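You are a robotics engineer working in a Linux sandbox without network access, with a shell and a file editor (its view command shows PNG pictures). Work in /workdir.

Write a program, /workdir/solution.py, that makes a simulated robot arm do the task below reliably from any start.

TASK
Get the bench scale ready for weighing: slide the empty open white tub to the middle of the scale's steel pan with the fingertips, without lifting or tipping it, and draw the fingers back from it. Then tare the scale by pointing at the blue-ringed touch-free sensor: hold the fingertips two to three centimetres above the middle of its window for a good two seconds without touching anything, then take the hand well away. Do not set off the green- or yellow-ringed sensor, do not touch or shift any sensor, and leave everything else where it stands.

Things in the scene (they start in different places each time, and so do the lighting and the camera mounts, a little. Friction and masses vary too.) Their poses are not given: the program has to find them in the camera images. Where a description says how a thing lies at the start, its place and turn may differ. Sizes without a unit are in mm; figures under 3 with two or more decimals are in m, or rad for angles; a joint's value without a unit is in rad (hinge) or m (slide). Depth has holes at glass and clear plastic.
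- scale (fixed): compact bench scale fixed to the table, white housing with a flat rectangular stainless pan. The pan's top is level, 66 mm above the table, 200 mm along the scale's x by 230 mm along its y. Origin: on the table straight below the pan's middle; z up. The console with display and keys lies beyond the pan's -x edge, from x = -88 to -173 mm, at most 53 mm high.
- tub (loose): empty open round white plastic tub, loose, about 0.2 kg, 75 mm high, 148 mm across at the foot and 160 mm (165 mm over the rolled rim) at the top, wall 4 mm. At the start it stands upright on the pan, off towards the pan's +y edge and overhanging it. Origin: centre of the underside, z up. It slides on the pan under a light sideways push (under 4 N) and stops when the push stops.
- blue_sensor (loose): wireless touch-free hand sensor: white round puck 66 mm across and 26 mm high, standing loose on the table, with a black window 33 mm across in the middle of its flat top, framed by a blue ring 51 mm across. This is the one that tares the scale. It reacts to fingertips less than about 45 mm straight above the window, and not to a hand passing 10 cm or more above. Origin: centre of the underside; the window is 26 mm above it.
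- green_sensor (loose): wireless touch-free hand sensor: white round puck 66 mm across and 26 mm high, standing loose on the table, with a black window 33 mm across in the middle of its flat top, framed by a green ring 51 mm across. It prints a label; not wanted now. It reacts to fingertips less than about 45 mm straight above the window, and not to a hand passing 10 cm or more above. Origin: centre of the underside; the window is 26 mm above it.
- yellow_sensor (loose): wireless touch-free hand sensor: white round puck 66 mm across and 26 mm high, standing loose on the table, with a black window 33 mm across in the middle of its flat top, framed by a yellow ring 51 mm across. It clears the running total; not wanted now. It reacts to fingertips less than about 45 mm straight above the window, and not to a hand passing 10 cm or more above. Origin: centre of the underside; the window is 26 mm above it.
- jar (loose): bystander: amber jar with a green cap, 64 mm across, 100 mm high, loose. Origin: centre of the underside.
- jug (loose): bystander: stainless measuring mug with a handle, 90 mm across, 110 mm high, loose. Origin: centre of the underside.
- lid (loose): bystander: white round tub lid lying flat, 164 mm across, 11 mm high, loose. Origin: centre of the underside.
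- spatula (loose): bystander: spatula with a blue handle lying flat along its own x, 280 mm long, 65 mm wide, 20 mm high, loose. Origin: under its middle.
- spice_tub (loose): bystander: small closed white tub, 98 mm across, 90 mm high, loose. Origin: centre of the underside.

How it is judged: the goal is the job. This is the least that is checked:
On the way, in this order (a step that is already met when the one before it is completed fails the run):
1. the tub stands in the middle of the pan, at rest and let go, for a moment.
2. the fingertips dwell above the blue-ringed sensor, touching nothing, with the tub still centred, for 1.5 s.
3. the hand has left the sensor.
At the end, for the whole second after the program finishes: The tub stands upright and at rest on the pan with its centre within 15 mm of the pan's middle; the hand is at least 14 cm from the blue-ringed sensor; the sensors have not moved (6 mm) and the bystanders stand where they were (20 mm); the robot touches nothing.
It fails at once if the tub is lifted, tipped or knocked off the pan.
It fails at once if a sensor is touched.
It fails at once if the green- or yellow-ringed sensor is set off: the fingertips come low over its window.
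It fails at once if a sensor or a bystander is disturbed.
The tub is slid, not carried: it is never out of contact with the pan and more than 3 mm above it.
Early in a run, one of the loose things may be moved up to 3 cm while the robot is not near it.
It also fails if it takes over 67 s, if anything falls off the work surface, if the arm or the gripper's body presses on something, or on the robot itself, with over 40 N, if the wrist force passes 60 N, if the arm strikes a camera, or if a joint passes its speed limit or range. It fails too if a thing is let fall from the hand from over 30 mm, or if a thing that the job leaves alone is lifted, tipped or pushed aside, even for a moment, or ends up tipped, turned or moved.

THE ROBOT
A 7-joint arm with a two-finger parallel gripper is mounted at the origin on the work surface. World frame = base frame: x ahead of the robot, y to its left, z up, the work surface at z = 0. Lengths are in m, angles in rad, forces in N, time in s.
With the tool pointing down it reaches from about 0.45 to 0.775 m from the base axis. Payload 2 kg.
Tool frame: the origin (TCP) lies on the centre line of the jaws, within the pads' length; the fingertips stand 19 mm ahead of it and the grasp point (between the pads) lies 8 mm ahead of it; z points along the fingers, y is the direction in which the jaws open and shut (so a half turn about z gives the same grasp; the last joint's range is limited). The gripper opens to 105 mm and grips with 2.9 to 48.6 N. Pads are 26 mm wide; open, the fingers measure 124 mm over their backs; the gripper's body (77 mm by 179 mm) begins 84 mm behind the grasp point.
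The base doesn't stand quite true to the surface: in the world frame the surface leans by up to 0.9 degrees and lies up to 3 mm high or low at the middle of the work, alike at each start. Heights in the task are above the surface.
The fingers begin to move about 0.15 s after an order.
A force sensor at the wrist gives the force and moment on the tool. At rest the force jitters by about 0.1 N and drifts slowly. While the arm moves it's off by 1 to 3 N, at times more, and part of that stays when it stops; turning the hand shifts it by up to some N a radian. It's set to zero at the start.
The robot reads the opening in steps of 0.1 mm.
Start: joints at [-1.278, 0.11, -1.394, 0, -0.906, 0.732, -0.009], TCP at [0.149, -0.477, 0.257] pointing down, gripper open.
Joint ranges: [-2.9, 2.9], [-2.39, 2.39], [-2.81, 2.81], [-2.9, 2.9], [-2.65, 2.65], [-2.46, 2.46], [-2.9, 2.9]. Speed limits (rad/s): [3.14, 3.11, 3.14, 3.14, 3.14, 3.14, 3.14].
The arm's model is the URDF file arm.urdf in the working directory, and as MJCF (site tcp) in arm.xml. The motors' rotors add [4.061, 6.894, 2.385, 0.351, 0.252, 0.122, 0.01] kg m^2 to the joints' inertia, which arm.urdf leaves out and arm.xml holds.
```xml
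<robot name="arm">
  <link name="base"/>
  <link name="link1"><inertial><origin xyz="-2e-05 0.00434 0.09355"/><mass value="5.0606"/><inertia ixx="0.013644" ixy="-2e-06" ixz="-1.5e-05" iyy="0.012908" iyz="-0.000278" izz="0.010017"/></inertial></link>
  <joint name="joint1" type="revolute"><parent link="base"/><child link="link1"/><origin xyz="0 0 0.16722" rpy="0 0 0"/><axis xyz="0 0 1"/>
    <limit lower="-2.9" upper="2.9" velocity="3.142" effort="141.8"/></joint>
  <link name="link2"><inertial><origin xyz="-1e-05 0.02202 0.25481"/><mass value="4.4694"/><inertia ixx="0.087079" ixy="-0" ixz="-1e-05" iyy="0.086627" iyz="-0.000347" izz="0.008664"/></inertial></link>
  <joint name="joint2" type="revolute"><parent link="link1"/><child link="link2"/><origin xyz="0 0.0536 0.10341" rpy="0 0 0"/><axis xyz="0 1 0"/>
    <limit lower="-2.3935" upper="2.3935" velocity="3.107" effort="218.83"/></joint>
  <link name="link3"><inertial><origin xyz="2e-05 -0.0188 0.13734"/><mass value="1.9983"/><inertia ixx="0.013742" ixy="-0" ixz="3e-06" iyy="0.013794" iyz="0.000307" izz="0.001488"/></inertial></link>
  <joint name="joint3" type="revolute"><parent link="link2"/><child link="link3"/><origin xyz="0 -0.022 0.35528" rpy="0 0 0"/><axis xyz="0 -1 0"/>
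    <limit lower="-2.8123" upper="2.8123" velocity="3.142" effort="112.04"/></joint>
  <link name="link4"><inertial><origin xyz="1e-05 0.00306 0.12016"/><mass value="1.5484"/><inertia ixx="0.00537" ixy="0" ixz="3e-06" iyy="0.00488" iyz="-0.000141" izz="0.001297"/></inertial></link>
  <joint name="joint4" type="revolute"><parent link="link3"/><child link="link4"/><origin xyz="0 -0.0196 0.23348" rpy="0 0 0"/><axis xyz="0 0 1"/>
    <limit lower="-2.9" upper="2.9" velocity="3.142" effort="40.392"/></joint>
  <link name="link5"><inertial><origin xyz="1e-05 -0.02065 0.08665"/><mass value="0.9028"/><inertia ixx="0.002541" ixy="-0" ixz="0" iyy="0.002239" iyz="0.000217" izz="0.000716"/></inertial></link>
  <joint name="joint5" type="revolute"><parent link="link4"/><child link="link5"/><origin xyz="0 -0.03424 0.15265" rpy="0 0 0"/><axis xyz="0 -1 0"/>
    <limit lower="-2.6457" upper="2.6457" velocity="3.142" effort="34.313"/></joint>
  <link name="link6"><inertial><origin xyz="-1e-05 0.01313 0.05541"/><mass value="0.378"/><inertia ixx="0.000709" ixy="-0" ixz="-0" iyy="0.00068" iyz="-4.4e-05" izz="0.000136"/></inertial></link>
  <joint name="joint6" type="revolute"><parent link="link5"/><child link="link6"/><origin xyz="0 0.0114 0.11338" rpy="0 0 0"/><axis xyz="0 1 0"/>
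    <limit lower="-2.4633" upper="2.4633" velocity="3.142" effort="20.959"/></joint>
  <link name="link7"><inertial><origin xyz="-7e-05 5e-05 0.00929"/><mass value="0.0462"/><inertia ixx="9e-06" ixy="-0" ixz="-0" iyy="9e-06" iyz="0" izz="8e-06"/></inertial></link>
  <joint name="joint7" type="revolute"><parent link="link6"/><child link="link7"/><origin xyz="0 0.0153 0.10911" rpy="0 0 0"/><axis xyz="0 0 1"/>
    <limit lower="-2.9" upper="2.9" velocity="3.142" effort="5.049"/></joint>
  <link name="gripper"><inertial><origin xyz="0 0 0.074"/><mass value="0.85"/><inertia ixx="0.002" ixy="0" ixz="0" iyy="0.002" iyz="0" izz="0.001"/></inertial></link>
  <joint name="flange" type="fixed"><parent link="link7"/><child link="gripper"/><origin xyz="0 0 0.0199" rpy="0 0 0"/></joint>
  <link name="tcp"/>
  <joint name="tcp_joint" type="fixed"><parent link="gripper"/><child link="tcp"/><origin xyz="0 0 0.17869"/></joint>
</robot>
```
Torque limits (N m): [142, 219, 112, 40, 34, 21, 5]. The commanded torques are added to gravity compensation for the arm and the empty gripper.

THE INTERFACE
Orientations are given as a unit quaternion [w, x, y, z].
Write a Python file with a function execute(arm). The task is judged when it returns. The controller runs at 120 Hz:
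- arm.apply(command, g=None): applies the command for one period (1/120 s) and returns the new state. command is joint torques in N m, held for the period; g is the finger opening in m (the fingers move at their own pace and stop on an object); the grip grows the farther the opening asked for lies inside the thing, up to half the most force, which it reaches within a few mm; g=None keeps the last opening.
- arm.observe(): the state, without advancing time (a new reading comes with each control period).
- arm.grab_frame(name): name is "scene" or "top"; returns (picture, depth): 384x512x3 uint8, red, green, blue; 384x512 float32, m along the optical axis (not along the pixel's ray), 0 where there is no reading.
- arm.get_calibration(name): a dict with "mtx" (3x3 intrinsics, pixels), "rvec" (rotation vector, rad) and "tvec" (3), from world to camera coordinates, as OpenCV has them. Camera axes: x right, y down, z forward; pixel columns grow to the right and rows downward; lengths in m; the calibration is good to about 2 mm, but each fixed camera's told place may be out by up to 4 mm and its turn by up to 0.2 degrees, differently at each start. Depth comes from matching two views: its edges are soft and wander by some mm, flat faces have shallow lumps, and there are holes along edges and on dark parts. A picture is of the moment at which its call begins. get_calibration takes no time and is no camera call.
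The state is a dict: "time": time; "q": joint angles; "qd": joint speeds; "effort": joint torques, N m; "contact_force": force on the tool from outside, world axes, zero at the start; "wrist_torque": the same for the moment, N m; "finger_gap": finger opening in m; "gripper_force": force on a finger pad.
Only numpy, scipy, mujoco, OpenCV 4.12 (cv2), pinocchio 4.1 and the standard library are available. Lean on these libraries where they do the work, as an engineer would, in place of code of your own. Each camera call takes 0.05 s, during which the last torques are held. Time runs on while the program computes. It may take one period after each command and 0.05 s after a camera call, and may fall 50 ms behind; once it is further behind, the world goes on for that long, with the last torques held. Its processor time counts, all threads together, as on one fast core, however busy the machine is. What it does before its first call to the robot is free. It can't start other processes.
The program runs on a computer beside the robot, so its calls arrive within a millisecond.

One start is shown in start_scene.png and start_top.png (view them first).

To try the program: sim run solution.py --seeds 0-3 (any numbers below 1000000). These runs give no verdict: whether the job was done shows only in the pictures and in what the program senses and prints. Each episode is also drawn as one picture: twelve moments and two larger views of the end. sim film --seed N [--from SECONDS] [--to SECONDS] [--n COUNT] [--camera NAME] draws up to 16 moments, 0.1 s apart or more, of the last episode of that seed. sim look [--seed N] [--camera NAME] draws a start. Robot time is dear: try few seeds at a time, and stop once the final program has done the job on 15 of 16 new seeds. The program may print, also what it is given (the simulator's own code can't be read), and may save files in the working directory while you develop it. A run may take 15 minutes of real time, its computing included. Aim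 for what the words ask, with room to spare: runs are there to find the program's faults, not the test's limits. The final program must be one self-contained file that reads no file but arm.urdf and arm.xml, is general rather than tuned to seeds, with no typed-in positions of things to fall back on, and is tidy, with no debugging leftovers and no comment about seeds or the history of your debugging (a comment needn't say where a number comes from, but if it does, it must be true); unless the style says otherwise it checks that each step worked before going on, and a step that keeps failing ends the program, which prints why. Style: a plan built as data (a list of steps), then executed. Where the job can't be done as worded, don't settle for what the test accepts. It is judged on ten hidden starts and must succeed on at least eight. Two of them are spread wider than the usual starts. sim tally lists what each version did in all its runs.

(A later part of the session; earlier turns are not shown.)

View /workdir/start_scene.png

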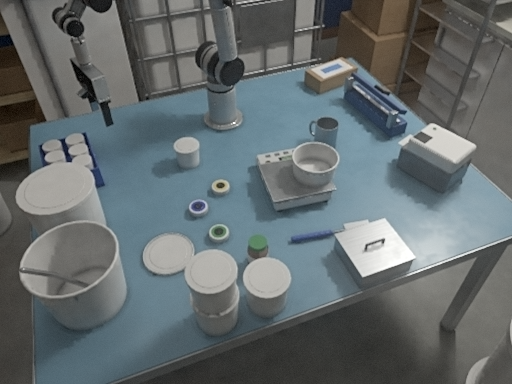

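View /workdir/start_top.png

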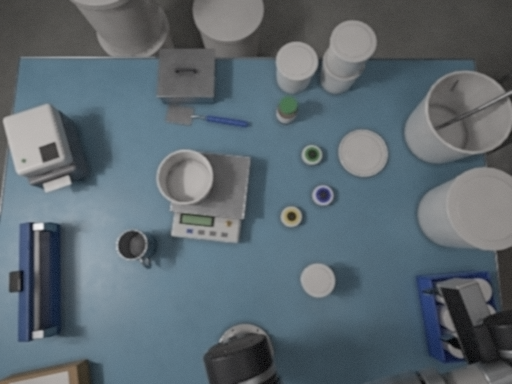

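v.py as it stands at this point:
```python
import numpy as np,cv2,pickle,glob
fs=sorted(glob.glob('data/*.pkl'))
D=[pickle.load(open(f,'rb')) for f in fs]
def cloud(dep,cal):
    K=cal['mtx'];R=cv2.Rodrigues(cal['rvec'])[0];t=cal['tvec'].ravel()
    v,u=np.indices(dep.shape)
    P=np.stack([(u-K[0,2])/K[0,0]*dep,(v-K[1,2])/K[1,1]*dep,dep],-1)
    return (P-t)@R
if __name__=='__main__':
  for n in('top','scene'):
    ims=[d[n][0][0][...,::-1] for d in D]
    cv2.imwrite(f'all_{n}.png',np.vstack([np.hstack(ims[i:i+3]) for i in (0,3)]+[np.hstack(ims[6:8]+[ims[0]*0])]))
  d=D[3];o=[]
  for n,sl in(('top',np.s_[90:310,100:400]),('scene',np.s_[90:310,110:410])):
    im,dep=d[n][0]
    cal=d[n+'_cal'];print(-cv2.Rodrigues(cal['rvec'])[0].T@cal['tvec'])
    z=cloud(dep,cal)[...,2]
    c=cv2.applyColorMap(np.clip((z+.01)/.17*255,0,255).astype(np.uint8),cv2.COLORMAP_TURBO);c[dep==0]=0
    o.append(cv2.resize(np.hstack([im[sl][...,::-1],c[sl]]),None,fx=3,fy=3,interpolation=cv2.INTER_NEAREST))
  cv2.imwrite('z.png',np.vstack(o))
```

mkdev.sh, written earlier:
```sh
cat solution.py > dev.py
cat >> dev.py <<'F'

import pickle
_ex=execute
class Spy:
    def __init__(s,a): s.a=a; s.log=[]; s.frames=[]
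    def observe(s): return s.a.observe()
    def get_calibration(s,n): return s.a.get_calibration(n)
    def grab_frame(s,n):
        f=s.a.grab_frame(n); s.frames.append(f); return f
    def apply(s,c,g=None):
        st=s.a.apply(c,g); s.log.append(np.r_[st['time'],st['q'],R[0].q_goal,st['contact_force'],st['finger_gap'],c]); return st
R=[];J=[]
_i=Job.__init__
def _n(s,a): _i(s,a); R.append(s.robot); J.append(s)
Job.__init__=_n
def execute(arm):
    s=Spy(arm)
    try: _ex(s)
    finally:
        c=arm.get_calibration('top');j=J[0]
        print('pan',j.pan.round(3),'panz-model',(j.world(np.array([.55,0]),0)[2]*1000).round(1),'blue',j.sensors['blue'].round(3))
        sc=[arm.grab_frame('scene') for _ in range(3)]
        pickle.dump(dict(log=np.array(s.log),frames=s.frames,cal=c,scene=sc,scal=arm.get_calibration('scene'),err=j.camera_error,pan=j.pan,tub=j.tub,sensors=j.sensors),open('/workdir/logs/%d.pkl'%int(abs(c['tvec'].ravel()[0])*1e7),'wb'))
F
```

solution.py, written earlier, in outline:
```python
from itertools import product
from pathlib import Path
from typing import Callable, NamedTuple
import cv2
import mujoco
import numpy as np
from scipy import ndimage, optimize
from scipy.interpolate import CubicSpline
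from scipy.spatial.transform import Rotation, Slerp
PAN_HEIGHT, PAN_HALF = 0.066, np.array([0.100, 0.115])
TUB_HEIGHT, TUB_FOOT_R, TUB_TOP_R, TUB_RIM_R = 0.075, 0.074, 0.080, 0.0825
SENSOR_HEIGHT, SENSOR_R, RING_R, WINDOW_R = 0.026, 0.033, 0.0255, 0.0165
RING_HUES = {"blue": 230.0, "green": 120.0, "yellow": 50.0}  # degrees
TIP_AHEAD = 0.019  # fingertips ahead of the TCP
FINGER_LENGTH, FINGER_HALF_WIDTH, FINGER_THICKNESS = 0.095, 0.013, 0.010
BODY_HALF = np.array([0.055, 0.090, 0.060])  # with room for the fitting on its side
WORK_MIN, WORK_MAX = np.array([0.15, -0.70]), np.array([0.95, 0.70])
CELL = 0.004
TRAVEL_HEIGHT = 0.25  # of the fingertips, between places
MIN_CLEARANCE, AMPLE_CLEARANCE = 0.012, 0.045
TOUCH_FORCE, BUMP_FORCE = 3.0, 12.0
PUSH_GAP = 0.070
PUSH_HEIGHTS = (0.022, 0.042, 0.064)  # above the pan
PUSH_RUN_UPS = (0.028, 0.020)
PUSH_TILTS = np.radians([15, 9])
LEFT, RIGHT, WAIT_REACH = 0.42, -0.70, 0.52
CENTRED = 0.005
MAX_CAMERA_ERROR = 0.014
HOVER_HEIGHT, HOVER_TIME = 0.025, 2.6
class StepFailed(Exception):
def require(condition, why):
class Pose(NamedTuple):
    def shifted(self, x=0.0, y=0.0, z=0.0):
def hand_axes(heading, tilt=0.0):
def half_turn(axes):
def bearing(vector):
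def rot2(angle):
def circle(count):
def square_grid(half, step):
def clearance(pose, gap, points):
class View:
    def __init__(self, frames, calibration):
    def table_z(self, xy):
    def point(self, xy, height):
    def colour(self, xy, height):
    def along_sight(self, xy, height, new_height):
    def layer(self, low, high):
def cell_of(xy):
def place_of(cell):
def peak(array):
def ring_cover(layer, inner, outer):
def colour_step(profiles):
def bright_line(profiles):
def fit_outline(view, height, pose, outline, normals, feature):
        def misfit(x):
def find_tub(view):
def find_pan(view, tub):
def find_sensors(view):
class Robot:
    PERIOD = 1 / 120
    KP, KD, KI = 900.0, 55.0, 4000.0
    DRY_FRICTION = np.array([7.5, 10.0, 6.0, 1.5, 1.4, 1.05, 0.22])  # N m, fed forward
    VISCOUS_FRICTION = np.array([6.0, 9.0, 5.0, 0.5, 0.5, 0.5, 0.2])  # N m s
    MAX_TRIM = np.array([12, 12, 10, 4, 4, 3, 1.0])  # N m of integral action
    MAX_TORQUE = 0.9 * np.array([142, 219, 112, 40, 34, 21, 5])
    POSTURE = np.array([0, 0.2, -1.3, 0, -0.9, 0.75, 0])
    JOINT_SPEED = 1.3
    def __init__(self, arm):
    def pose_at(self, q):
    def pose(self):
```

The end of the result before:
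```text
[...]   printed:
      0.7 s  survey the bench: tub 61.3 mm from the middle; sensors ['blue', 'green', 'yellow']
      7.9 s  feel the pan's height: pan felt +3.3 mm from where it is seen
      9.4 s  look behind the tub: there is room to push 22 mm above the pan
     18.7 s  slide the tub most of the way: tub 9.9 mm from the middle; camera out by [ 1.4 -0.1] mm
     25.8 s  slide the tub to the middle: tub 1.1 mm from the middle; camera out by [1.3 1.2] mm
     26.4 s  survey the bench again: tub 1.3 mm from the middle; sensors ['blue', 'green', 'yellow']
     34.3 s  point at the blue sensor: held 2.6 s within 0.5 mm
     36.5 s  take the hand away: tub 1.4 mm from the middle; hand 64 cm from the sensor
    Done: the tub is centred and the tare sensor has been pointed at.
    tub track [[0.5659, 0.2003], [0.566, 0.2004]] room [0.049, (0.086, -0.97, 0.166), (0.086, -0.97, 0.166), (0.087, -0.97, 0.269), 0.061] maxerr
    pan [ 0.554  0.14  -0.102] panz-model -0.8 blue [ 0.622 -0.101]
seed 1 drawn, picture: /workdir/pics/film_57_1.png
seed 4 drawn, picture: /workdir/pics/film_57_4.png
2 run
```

```bash
cd /workdir; sed -n '/^class Job/,$p' solution.py; python3 -m pyflakes solution.py 2>&1 | head; awk 'length>110' solution.py
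```

```bash
cd /workdir; sim run solution.py --seeds 1000-1007
```

```text
class Job:
    """What is known of the bench, and the actions and checks the plan is made of."""

    def __init__(self, arm):
        self.robot = Robot(arm)
        self.home = self.robot.q_goal.copy()
        self.view = self.tub = self.pan = self.sensors = None  # as the camera sees them
        self.round_tub = None  # places and heights of what the pushing hand must miss
        self.camera_error = np.zeros(3)  # added to a seen point, gives the true one
        self.touch = self.seat = self.hover = None  # results of actions, for their checks

    def world(self, xy, height):
        return self.view.point(xy, height) + self.camera_error

    def standing(self, near, above):
        """Seen places and heights of what stands near a place, higher than `above`."""
        view = self.view
        keep = (view.height > above) & (np.linalg.norm(view.xy - near, axis=1) < 0.3)
        keep &= view.height < TRAVEL_HEIGHT - 0.012  # anything higher is the arm
        return view.xy[keep], view.height[keep]

    def aloft(self, pose):
        """The pose raised to travel height, with the fingers straight down."""
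        tip = np.append(pose.tip[:2], self.world(pose.tip[:2], TRAVEL_HEIGHT)[2])
        return Pose(tip, hand_axes(bearing(pose.axes[:, 1]) - np.pi / 2))

    def travel_above(self, pose):
        self.robot.swing(self.robot.solve(self.aloft(pose), self.robot.q_goal))

    def rise(self):
        if self.view is not None:
            self.robot.line(self.aloft(self.robot.pose_at(self.robot.q_goal)), 0.16)

    def set_gap(self, gap):
        """Wait for the fingers to reach an opening."""
        self.robot.gap = gap
        for _ in range(40):
            if abs(self.robot.state["finger_gap"] - gap) < 0.002:
                return
            self.robot.hold(0.05)
        raise StepFailed(f"the fingers did not reach an opening of {gap * 1000:.0f} mm")

    def step_aside(self, side):
        """Take the arm out of the camera's view of the scale."""
        place = WAIT_REACH * rot2(bearing(self.pan) + side)[:, 0]
        q = self.robot.solve(self.aloft(Pose(place, hand_axes(bearing(place)))), self.robot.q_goal)
        q[6] = self.robot.q_goal[6]
        self.robot.swing(q)

    def look_at_tub(self):
        self.view = self.robot.look()
        self.tub = find_tub(self.view)
        self.robot.hold(0.05)

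    def tub_offset(self):
        return np.linalg.norm(self.pan[:2] - self.tub)

    def push_poses(self, stop_short):
        """Poses before and after a push of the tub towards the pan's middle.

        The tub settles between the two parted fingertips, so it ends a known
        way ahead of them. The hand leans so that its fingers clear the rim.
        Also returns the place the tub should reach.
        """
        direction = (self.pan[:2] - self.tub) / self.tub_offset()
        goal = self.pan[:2] - min(stop_short, self.tub_offset() / 2) * direction
        obstacles = self.world(*self.round_tub)
        for height, run_up, tilt in product(PUSH_HEIGHTS, PUSH_RUN_UPS, PUSH_TILTS):
            radius = np.interp(height, [0, TUB_HEIGHT], [TUB_FOOT_R, TUB_TOP_R])
            lead = np.sqrt(radius ** 2 - (PUSH_GAP / 2) ** 2) + FINGER_HALF_WIDTH * np.cos(tilt)
            start = self.world(self.tub - (lead + run_up) * direction, PAN_HEIGHT + height)
            before = self.robot.handier(Pose(start, hand_axes(bearing(direction), tilt)))
            after = Pose(self.world(goal - lead * direction, PAN_HEIGHT + height), before.axes)
            if all(clearance(pose, PUSH_GAP, obstacles) > MIN_CLEARANCE and self.robot.reaches(pose)
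                   for pose in (before, after)):
                return before, after, goal
        raise StepFailed("the fingers cannot get behind the tub")

    def pointing_down(self, tip):
        """The shut hand pointing down at a free place, turned so that its body has room."""
        obstacles = self.world(*self.standing(tip[:2], tip[2] + FINGER_LENGTH / 2))
        poses = [self.robot.handier(Pose(tip, hand_axes(bearing(tip) + turn)))
                 for turn in np.radians([0, 30, -30, 60, -60, 85])]
        room = [min(clearance(pose, 0, obstacles), AMPLE_CLEARANCE) for pose in poses]
        require(max(room) > MIN_CLEARANCE, "there is no room for the hand")
        return poses[np.argmax(room)]

    # Actions.

    def survey(self):
        self.look_at_tub()
        self.pan = find_pan(self.view, self.tub)
        self.robot.hold(0.05)
        self.sensors = find_sensors(self.view)

    def touch_pan(self):
        """Feel for the pan's top, at the corner farthest from the tub."""
        robot = self.robot
        corners = (PAN_HALF - 0.025) * np.array([[1, 1], [1, -1], [-1, 1], [-1, -1]])
        spot = max(self.pan[:2] + corners @ rot2(self.pan[2]).T,
                   key=lambda xy: np.linalg.norm(xy - self.tub))
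        seen = self.view.point(spot, PAN_HEIGHT)
        pose = self.pointing_down(seen)
        robot.gap = 0.0
        self.travel_above(pose)
        self.set_gap(0.0)
        robot.guarded_line(pose.shifted(z=MAX_CAMERA_ERROR), 0.13)
        robot.hold(0.2)
        recent = []

        def touched():
            recent.append(robot.force[2])
            return recent[-1] - np.median(recent[-40:]) > TOUCH_FORCE

        felt = robot.line(pose.shifted(z=-MAX_CAMERA_ERROR), 0.005, touched)
        self.touch = robot.pose.tip[2] - seen[2] if felt else None
        self.rise()

    def look_behind_tub(self):
        """Find the tub afresh, as things may have been moved, and what stands round it."""
        self.step_aside(RIGHT)
        self.look_at_tub()
        xy, height = self.standing(self.tub, PAN_HEIGHT + 0.010)
        # Depth smears the rim along the lines of sight, so the tub is masked along them too.
        at_rim = self.view.along_sight(xy, height, PAN_HEIGHT + TUB_HEIGHT)
        apart = np.linalg.norm(np.array([xy, at_rim]) - self.tub, axis=-1).min(0) > TUB_RIM_R + 0.015
        self.round_tub = xy[apart], height[apart]

    def slide_tub(self, stop_short):
        """Push the tub to `stop_short` of the middle, draw back, and look at it."""
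        robot = self.robot
        before, after, goal = self.push_poses(stop_short)
        back = (before.tip - after.tip) / np.linalg.norm(before.tip - after.tip)
        robot.gap = PUSH_GAP
        self.travel_above(before)
        self.set_gap(PUSH_GAP)
        robot.guarded_line(before, 0.11)
        try:
            robot.guarded_line(after, 0.032)
            robot.hold(0.2)
            self.seat = goal + (self.camera_error + robot.pose.tip - after.tip)[:2]
        finally:
            robot.line(robot.pose_at(robot.q_goal).shifted(*(min(PUSH_RUN_UPS) * back)), 0.035)
            self.rise()
            self.step_aside(LEFT)
            self.look_at_tub()

    def dwell_over_sensor(self, colour):
        robot = self.robot
        tip = self.world(self.sensors[colour], SENSOR_HEIGHT + HOVER_HEIGHT)
        pose = self.pointing_down(tip)
        robot.gap = 0.0
        self.travel_above(pose)
        self.set_gap(0.0)
        robot.guarded_line(pose, 0.10)
        robot.hold(0.2)
        self.hover = []
        for _ in range(round(HOVER_TIME / robot.PERIOD)):
            robot.tick()
            self.hover.append(robot.pose.tip - tip)
        self.rise()

    def withdraw(self):
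        self.robot.swing(self.home)
        self.look_at_tub()

    # Checks. Each raises StepFailed, or returns a line for the log.

    def check_survey(self):
        require("blue" in self.sensors, "the blue-ringed sensor is not seen")
        return f"tub {self.tub_offset() * 1000:.1f} mm from the middle; sensors {sorted(self.sensors)}"

    def check_touch(self):
        require(self.touch is not None and abs(self.touch) < MAX_CAMERA_ERROR - 0.002,
                "the pan was not felt near the height at which it is seen")
        self.camera_error[2] = self.touch
        return f"pan felt {self.touch * 1000:+.1f} mm from where it is seen"

    def check_room(self):
        before, _, _ = self.push_poses(0.0)
        height = before.tip[2] - self.world(before.tip[:2], PAN_HEIGHT)[2]
        return f"there is room to push {height * 1000:.0f} mm above the pan"

    def check_seated(self):
        error = self.seat - self.tub
        require(np.linalg.norm(error) < MAX_CAMERA_ERROR, "the tub did not follow the fingers")
        self.camera_error[:2] = error
        return f"tub {self.tub_offset() * 1000:.1f} mm from the middle; camera out by {(error * 1000).round(1)} mm"

    def check_centred(self):
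        line = self.check_seated()
        require(self.tub_offset() < CENTRED, f"the tub is still {self.tub_offset() * 1000:.1f} mm from the middle")
        return line

    def check_dwell(self):
        stray = np.linalg.norm(self.hover, axis=1).max()
        require(stray < 0.003, f"the fingertips strayed {stray * 1000:.1f} mm")
        return f"held {HOVER_TIME} s within {stray * 1000:.1f} mm"

    def check_end(self):
        require(self.tub_offset() < 2 * CENTRED, "the tub is no longer in the middle")
        away = np.linalg.norm(self.robot.pose.tip - self.world(self.sensors["blue"], SENSOR_HEIGHT))
        require(away > 0.2, "the hand is still near the sensor")
        for name, place in find_sensors(self.view).items():
            require(np.linalg.norm(place - self.sensors.get(name, place)) < 0.005, f"the {name} sensor has moved")
        return f"tub {self.tub_offset() * 1000:.1f} mm from the middle; hand {away * 100:.0f} cm from the sensor"


class Step(NamedTuple):
    name: str
    action: Callable
    arguments: tuple
    check: Callable
    tries: int


PLAN = [
    Step("survey the bench", Job.survey, (), Job.check_survey, 3),
    Step("feel the pan's height", Job.touch_pan, (), Job.check_touch, 2),
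    Step("look behind the tub", Job.look_behind_tub, (), Job.check_room, 3),
    Step("slide the tub most of the way", Job.slide_tub, (0.022,), Job.check_seated, 2),
    Step("slide the tub to the middle", Job.slide_tub, (0.0,), Job.check_centred, 3),
    Step("survey the bench again", Job.survey, (), Job.check_survey, 3),
    Step("point at the blue sensor", Job.dwell_over_sensor, ("blue",), Job.check_dwell, 2),
    Step("take the hand away", Job.withdraw, (), Job.check_end, 2),
]


def run_step(job, step):
    """Try a step until its check passes. A failed try ends with the hand raised."""
    for attempt in range(1, step.tries + 1):
        try:
            step.action(job, *step.arguments)
            outcome = step.check(job)
        except StepFailed as failure:
            print(f"{step.name}: try {attempt} of {step.tries} failed: {failure}")
            job.rise()
        else:
            print(f"{job.robot.state['time']:5.1f} s  {step.name}: {outcome}")
            return
    raise StepFailed(f"could not {step.name}")


def execute(arm):
    cv2.setNumThreads(1)
    job = Job(arm)
    try:
        for step in PLAN:
            run_step(job, step)
    except StepFailed as failure:
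        print(f"Stopped: {failure}.")
    else:
        print("Done: the tub is centred and the tare sensor has been pointed at.")
    job.robot.hold(0.3)
        return f"tub {self.tub_offset() * 1000:.1f} mm from the middle; camera out by {(error * 1000).round(1)} mm"
        require(self.tub_offset() < CENTRED, f"the tub is still {self.tub_offset() * 1000:.1f} mm from the middle")
            require(np.linalg.norm(place - self.sensors.get(name, place)) < 0.005, f"the {name} sensor has moved")
        return f"tub {self.tub_offset() * 1000:.1f} mm from the middle; hand {away * 100:.0f} cm from the sensor"
```

```text
seed 1000: ran (37.34 s)
  peaks (forces smoothed over 0.04 s; joint_speed as a share of its limit): {'wrist_N': 5.2, 'joint_speed': 0.41}
  printed:
      0.7 s  survey the bench: tub 54.7 mm from the middle; sensors ['blue', 'green', 'yellow']
      8.4 s  feel the pan's height: pan felt -1.3 mm from where it is seen
      9.9 s  look behind the tub: there is room to push 22 mm above the pan
     18.1 s  slide the tub most of the way: tub 26.0 mm from the middle; camera out by [-3.6 -2.9] mm
     25.5 s  slide the tub to the middle: tub 1.9 mm from the middle; camera out by [-4.6 -0.7] mm
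     26.1 s  survey the bench again: tub 1.7 mm from the middle; sensors ['blue', 'green', 'yellow']
     34.2 s  point at the blue sensor: held 2.6 s within 0.5 mm
     35.7 s  take the hand away: tub 1.8 mm from the middle; hand 41 cm from the sensor
    Done: the tub is centred and the tare sensor has been pointed at.
seed 1001: ran (37.31 s)
  peaks (forces smoothed over 0.04 s; joint_speed as a share of its limit): {'wrist_N': 3.25, 'joint_speed': 0.41}
  printed:
      0.7 s  survey the bench: tub 59.2 mm from the middle; sensors ['blue', 'green', 'yellow']
      8.5 s  feel the pan's height: pan felt -2.2 mm from where it is seen
      9.9 s  look behind the tub: there is room to push 22 mm above the pan
     18.3 s  slide the tub most of the way: tub 20.8 mm from the middle; camera out by [0.5 2.4] mm
     25.6 s  slide the tub to the middle: tub 2.1 mm from the middle; camera out by [2.3 2.6] mm
     26.2 s  survey the bench again: tub 3.2 mm from the middle; sensors ['blue', 'green', 'yellow']
     34.2 s  point at the blue sensor: held 2.6 s within 0.4 mm
     35.7 s  take the hand away: tub 3.0 mm from the middle; hand 37 cm from the sensor
    Done: the tub is centred and the tare sensor has been pointed at.
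seed 1002: ran (38.21 s)
  peaks (forces smoothed over 0.04 s; joint_speed as a share of its limit): {'wrist_N': 3.14, 'joint_speed': 0.41}
  printed:
      0.7 s  survey the bench: tub 67.1 mm from the middle; sensors ['blue', 'green', 'yellow']
      8.2 s  feel the pan's height: pan felt -0.1 mm from where it is seen
      9.7 s  look behind the tub: there is room to push 22 mm above the pan
     18.3 s  slide the tub most of the way: tub 21.0 mm from the middle; camera out by [-3.3  0.9] mm
     25.6 s  slide the tub to the middle: tub 1.4 mm from the middle; camera out by [-2.2  2.3] mm
     26.2 s  survey the bench again: tub 1.2 mm from the middle; sensors ['blue', 'green', 'yellow']
     35.1 s  point at the blue sensor: held 2.6 s within 0.4 mm
     36.6 s  take the hand away: tub 1.3 mm from the middle; hand 43 cm from the sensor
    Done: the tub is centred and the tare sensor has been pointed at.
seed 1003: ran (38.38 s)
  peaks (forces smoothed over 0.04 s; joint_speed as a share of its limit): {'wrist_N': 4.41, 'joint_speed': 0.42}
  printed:
      0.7 s  survey the bench: tub 73.6 mm from the middle; sensors ['blue', 'green', 'yellow']
      8.6 s  feel the pan's height: pan felt -3.8 mm from where it is seen
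     10.0 s  look behind the tub: there is room to push 22 mm above the pan
     18.9 s  slide the tub most of the way: tub 23.4 mm from the middle; camera out by [-0.4 -0.9] mm
     26.2 s  slide the tub to the middle: tub 0.8 mm from the middle; camera out by [-0.4 -1.2] mm
     26.8 s  survey the bench again: tub 0.9 mm from the middle; sensors ['blue', 'green', 'yellow']
     34.8 s  point at the blue sensor: held 2.6 s within 0.4 mm
     36.8 s  take the hand away: tub 0.9 mm from the middle; hand 57 cm from the sensor
    Done: the tub is centred and the tare sensor has been pointed at.
seed 1004: ran (37.09 s)
  peaks (forces smoothed over 0.04 s; joint_speed as a share of its limit): {'wrist_N': 4.85, 'joint_speed': 0.42}
  printed:
      0.7 s  survey the bench: tub 82.2 mm from the middle; sensors ['blue', 'green', 'yellow']
      7.7 s  feel the pan's height: pan felt +4.2 mm from where it is seen
      9.2 s  look behind the tub: there is room to push 22 mm above the pan
     18.2 s  slide the tub most of the way: tub 17.0 mm from the middle; camera out by [0.9 5.5] mm
     25.3 s  slide the tub to the middle: tub 0.7 mm from the middle; camera out by [1.4 6.4] mm
     26.0 s  survey the bench again: tub 1.3 mm from the middle; sensors ['blue', 'green', 'yellow']
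     33.4 s  point at the blue sensor: held 2.6 s within 0.3 mm
     35.5 s  take the hand away: tub 1.2 mm from the middle; hand 62 cm from the sensor
    Done: the tub is centred and the tare sensor has been pointed at.
seed 1005: ran (37.49 s)
  peaks (forces smoothed over 0.04 s; joint_speed as a share of its limit): {'wrist_N': 5.65, 'joint_speed': 0.41}
  printed:
      0.7 s  survey the bench: tub 83.1 mm from the middle; sensors ['blue', 'green', 'yellow']
      7.8 s  feel the pan's height: pan felt +4.9 mm from where it is seen
      9.2 s  look behind the tub: there is room to push 22 mm above the pan
     18.3 s  slide the tub most of the way: tub 20.4 mm from the middle; camera out by [0.3 2.1] mm
     25.5 s  slide the tub to the middle: tub 3.3 mm from the middle; camera out by [ 1.2 -0.4] mm
     26.2 s  survey the bench again: tub 3.9 mm from the middle; sensors ['blue', 'green', 'yellow']
     34.1 s  point at the blue sensor: held 2.6 s within 0.4 mm
     35.9 s  take the hand away: tub 4.5 mm from the middle; hand 50 cm from the sensor
    Done: the tub is centred and the tare sensor has been pointed at.
seed 1006: ran (38.58 s)
  peaks (forces smoothed over 0.04 s; joint_speed as a share of its limit): {'wrist_N': 4.86, 'joint_speed': 0.42}
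  printed:
      0.7 s  survey the bench: tub 62.1 mm from the middle; sensors ['blue', 'green', 'yellow']
      9.5 s  feel the pan's height: pan felt -9.3 mm from where it is seen
     10.9 s  look behind the tub: there is room to push 22 mm above the pan
     19.3 s  slide the tub most of the way: tub 21.9 mm from the middle; camera out by [3.6 0. ] mm
     26.6 s  slide the tub to the middle: tub 2.2 mm from the middle; camera out by [1.7 1.7] mm
     27.2 s  survey the bench again: tub 2.0 mm from the middle; sensors ['blue', 'green', 'yellow']
     34.8 s  point at the blue sensor: held 2.6 s within 0.5 mm
     37.0 s  take the hand away: tub 2.1 mm from the middle; hand 58 cm from the sensor
    Done: the tub is centred and the tare sensor has been pointed at.
seed 1007: ran (38.14 s)
  peaks (forces smoothed over 0.04 s; joint_speed as a share of its limit): {'wrist_N': 3.55, 'joint_speed': 0.42}
  printed:
      0.7 s  survey the bench: tub 78.7 mm from the middle; sensors ['blue', 'green', 'yellow']
      8.3 s  feel the pan's height: pan felt +0.1 mm from where it is seen
      9.8 s  look behind the tub: there is room to push 22 mm above the pan
     18.8 s  slide the tub most of the way: tub 21.3 mm from the middle; camera out by [2.2 1.2] mm
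     26.0 s  slide the tub to the middle: tub 2.2 mm from the middle; camera out by [ 2.  -0.5] mm
     26.7 s  survey the bench again: tub 1.8 mm from the middle; sensors ['blue', 'green', 'yellow']
     34.4 s  point at the blue sensor: held 2.6 s within 0.5 mm
     36.5 s  take the hand away: tub 1.9 mm from the middle; hand 52 cm from the sensor
    Done: the tub is centred and the tare sensor has been pointed at.
seed 1000 drawn, picture: /workdir/pics/film_65_1000.png
seed 1001 drawn, picture: /workdir/pics/film_65_1001.png
seed 1002 drawn, picture: /workdir/pics/film_65_1002.png
seed 1003 drawn, picture: /workdir/pics/film_65_1003.png
seed 1004 drawn, picture: /workdir/pics/film_65_1004.png
seed 1005 drawn, picture: /workdir/pics/film_65_1005.png
seed 1006 drawn, picture: /workdir/pics/film_65_1006.png
seed 1007 drawn, picture: /workdir/pics/film_65_1007.png
8 run
```

View /workdir/pics/film_65_1005.png

```bash
cd /workdir; sim film --seed 1006 --from 13 --to 33 --n 6; sim film --seed 1005 --from 13 --to 16 --n 4;  ls -t pics | head -3
```

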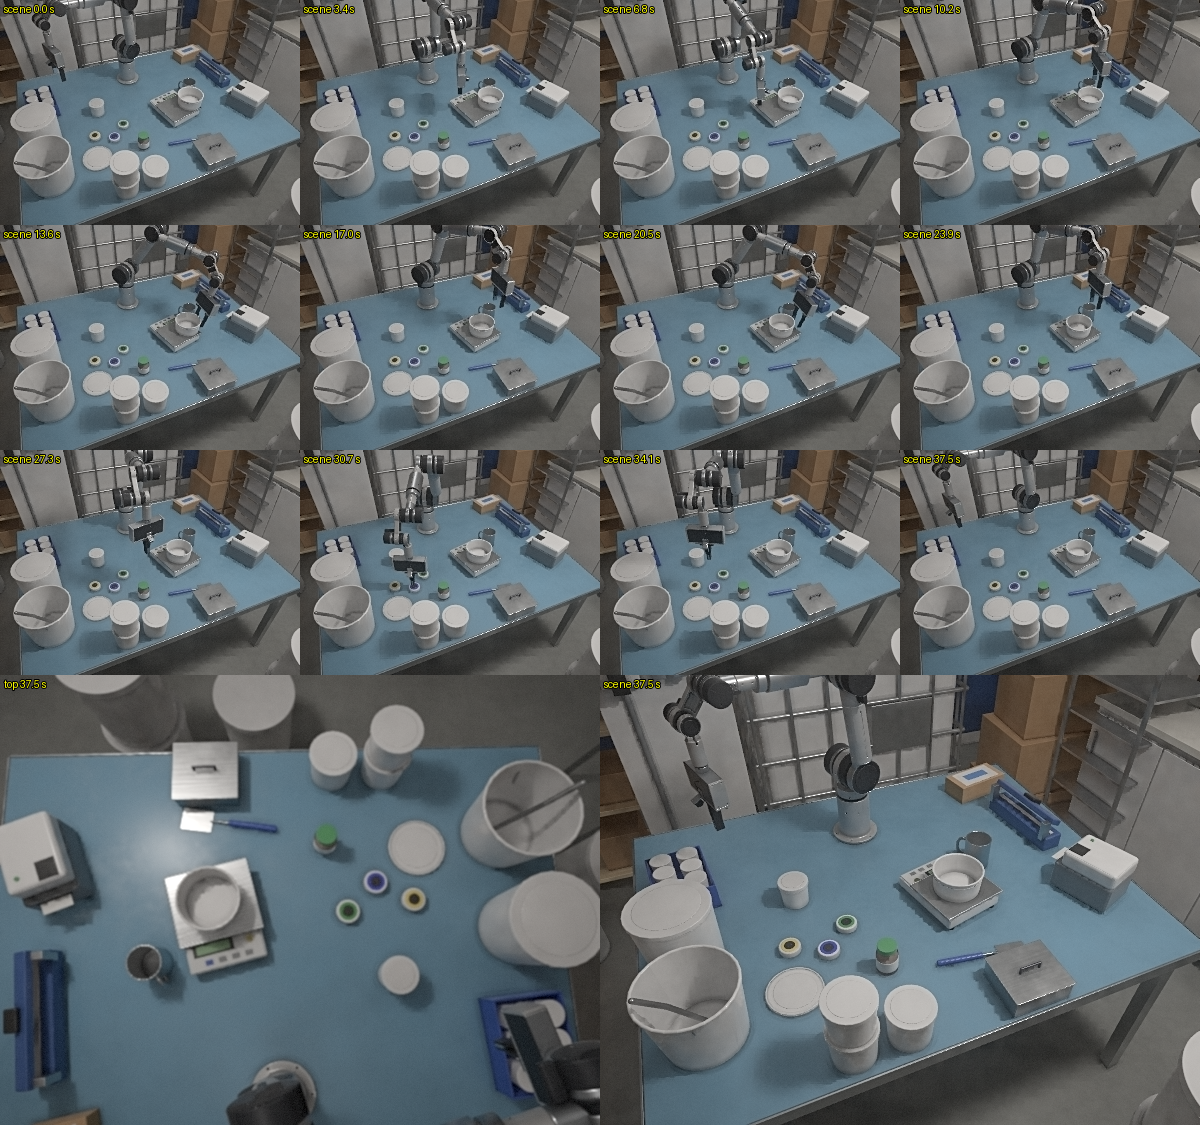

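```text
picture: /workdir/pics/part_1_1006.png
picture: /workdir/pics/part_2_1005.png
part_2_1005.png
part_1_1006.png
film_65_1007.png
```

```bash
cd /workdir; sh mkdev.sh; sim run dev.py --seeds 1005 | tail -6; cat > t7.py <<'E'
from v import D,fs
import pickle,glob,os
from solution import *
np.set_printoptions(suppress=True,precision=1,linewidth=200)
Vs=[]
for f in sorted(glob.glob('logs/*'),key=os.path.getmtime)[::-1]:
    d=pickle.load(open(f,'rb'));F=d['frames'];Vs+=[View(F[i:i+3],d['cal']) for i in range(0,len(F),3)]
Vs+=[View(d['top'],d['top_cal']) for d in D]
o=[];n=circle(72);S=[]
for i,V in enumerate(Vs):
    t=find_tub(V);p0=np.r_[t,0]
    a,sa=fit_outline(V,.141,p0,.079*n,n,bright_line);b,sb=fit_outline(V,.141,p0,.0825*n,n,colour_step)
    S.append([sa,sb,1000*np.linalg.norm(a[:2]-b[:2])])
    if i<8 or sa<.8: print(i,round(sa,2),round(sb,2),(b-a)[:2]*1000)
    if i in(0,2,4,5):
        im=V.colour(t-square_grid(.14,.0006),.141)[...,::-1].clip(0,255).astype(np.uint8).copy()
        for p in circle(36):cv2.circle(im,tuple((233+p*.0825/.0006).round().astype(int).tolist()),1,(0,0,255),-1)
        o.append(im)
print(np.percentile(S,[0,5,50,95,100],axis=0)*[100,100,1])
cv2.imwrite('z.png',np.hstack(o))
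E
python3 t7.py
```

View /workdir/z.png

View /workdir/pics/part_1_1006.png

```text
     35.9 s  take the hand away: tub 4.5 mm from the middle; hand 50 cm from the sensor
    Done: the tub is centred and the tare sensor has been pointed at.
    tub track [[0.5032, 0.2548], [0.5031, 0.2548]] room [0.068, (0.085, -0.97, 0.074), (0.085, -0.97, 0.074), (0.086, -0.97, 0.08), 0.08] maxerr
    pan [0.502 0.171 0.237] panz-model -0.8 blue [ 0.557 -0.277]
seed 1005 drawn, picture: /workdir/pics/film_66_1005.png
1 run
0 0.89 0.48 [-0.7 -0. ]
1 0.88 0.49 [-0.6  0.1]
2 0.68 0.45 [-1.3  0.4]
3 0.59 0.37 [-0.2 -3.5]
4 0.64 0.34 [-0.5 -4.9]
5 0.73 0.44 [ 0.6 -4.2]
6 1.0 0.92 [-0.5  0.3]
7 1.0 0.89 [-0.5  0.2]
40 0.79 0.36 [ 0.7 -1.9]
53 0.79 0.47 [-0.4  0.1]
[[ 58.9  34.2   0. ]
 [ 79.5  41.1   0.1]
 [ 98.6  68.5   0.5]
 [100.   90.9   2.1]
 [100.   98.6   4.9]]
```

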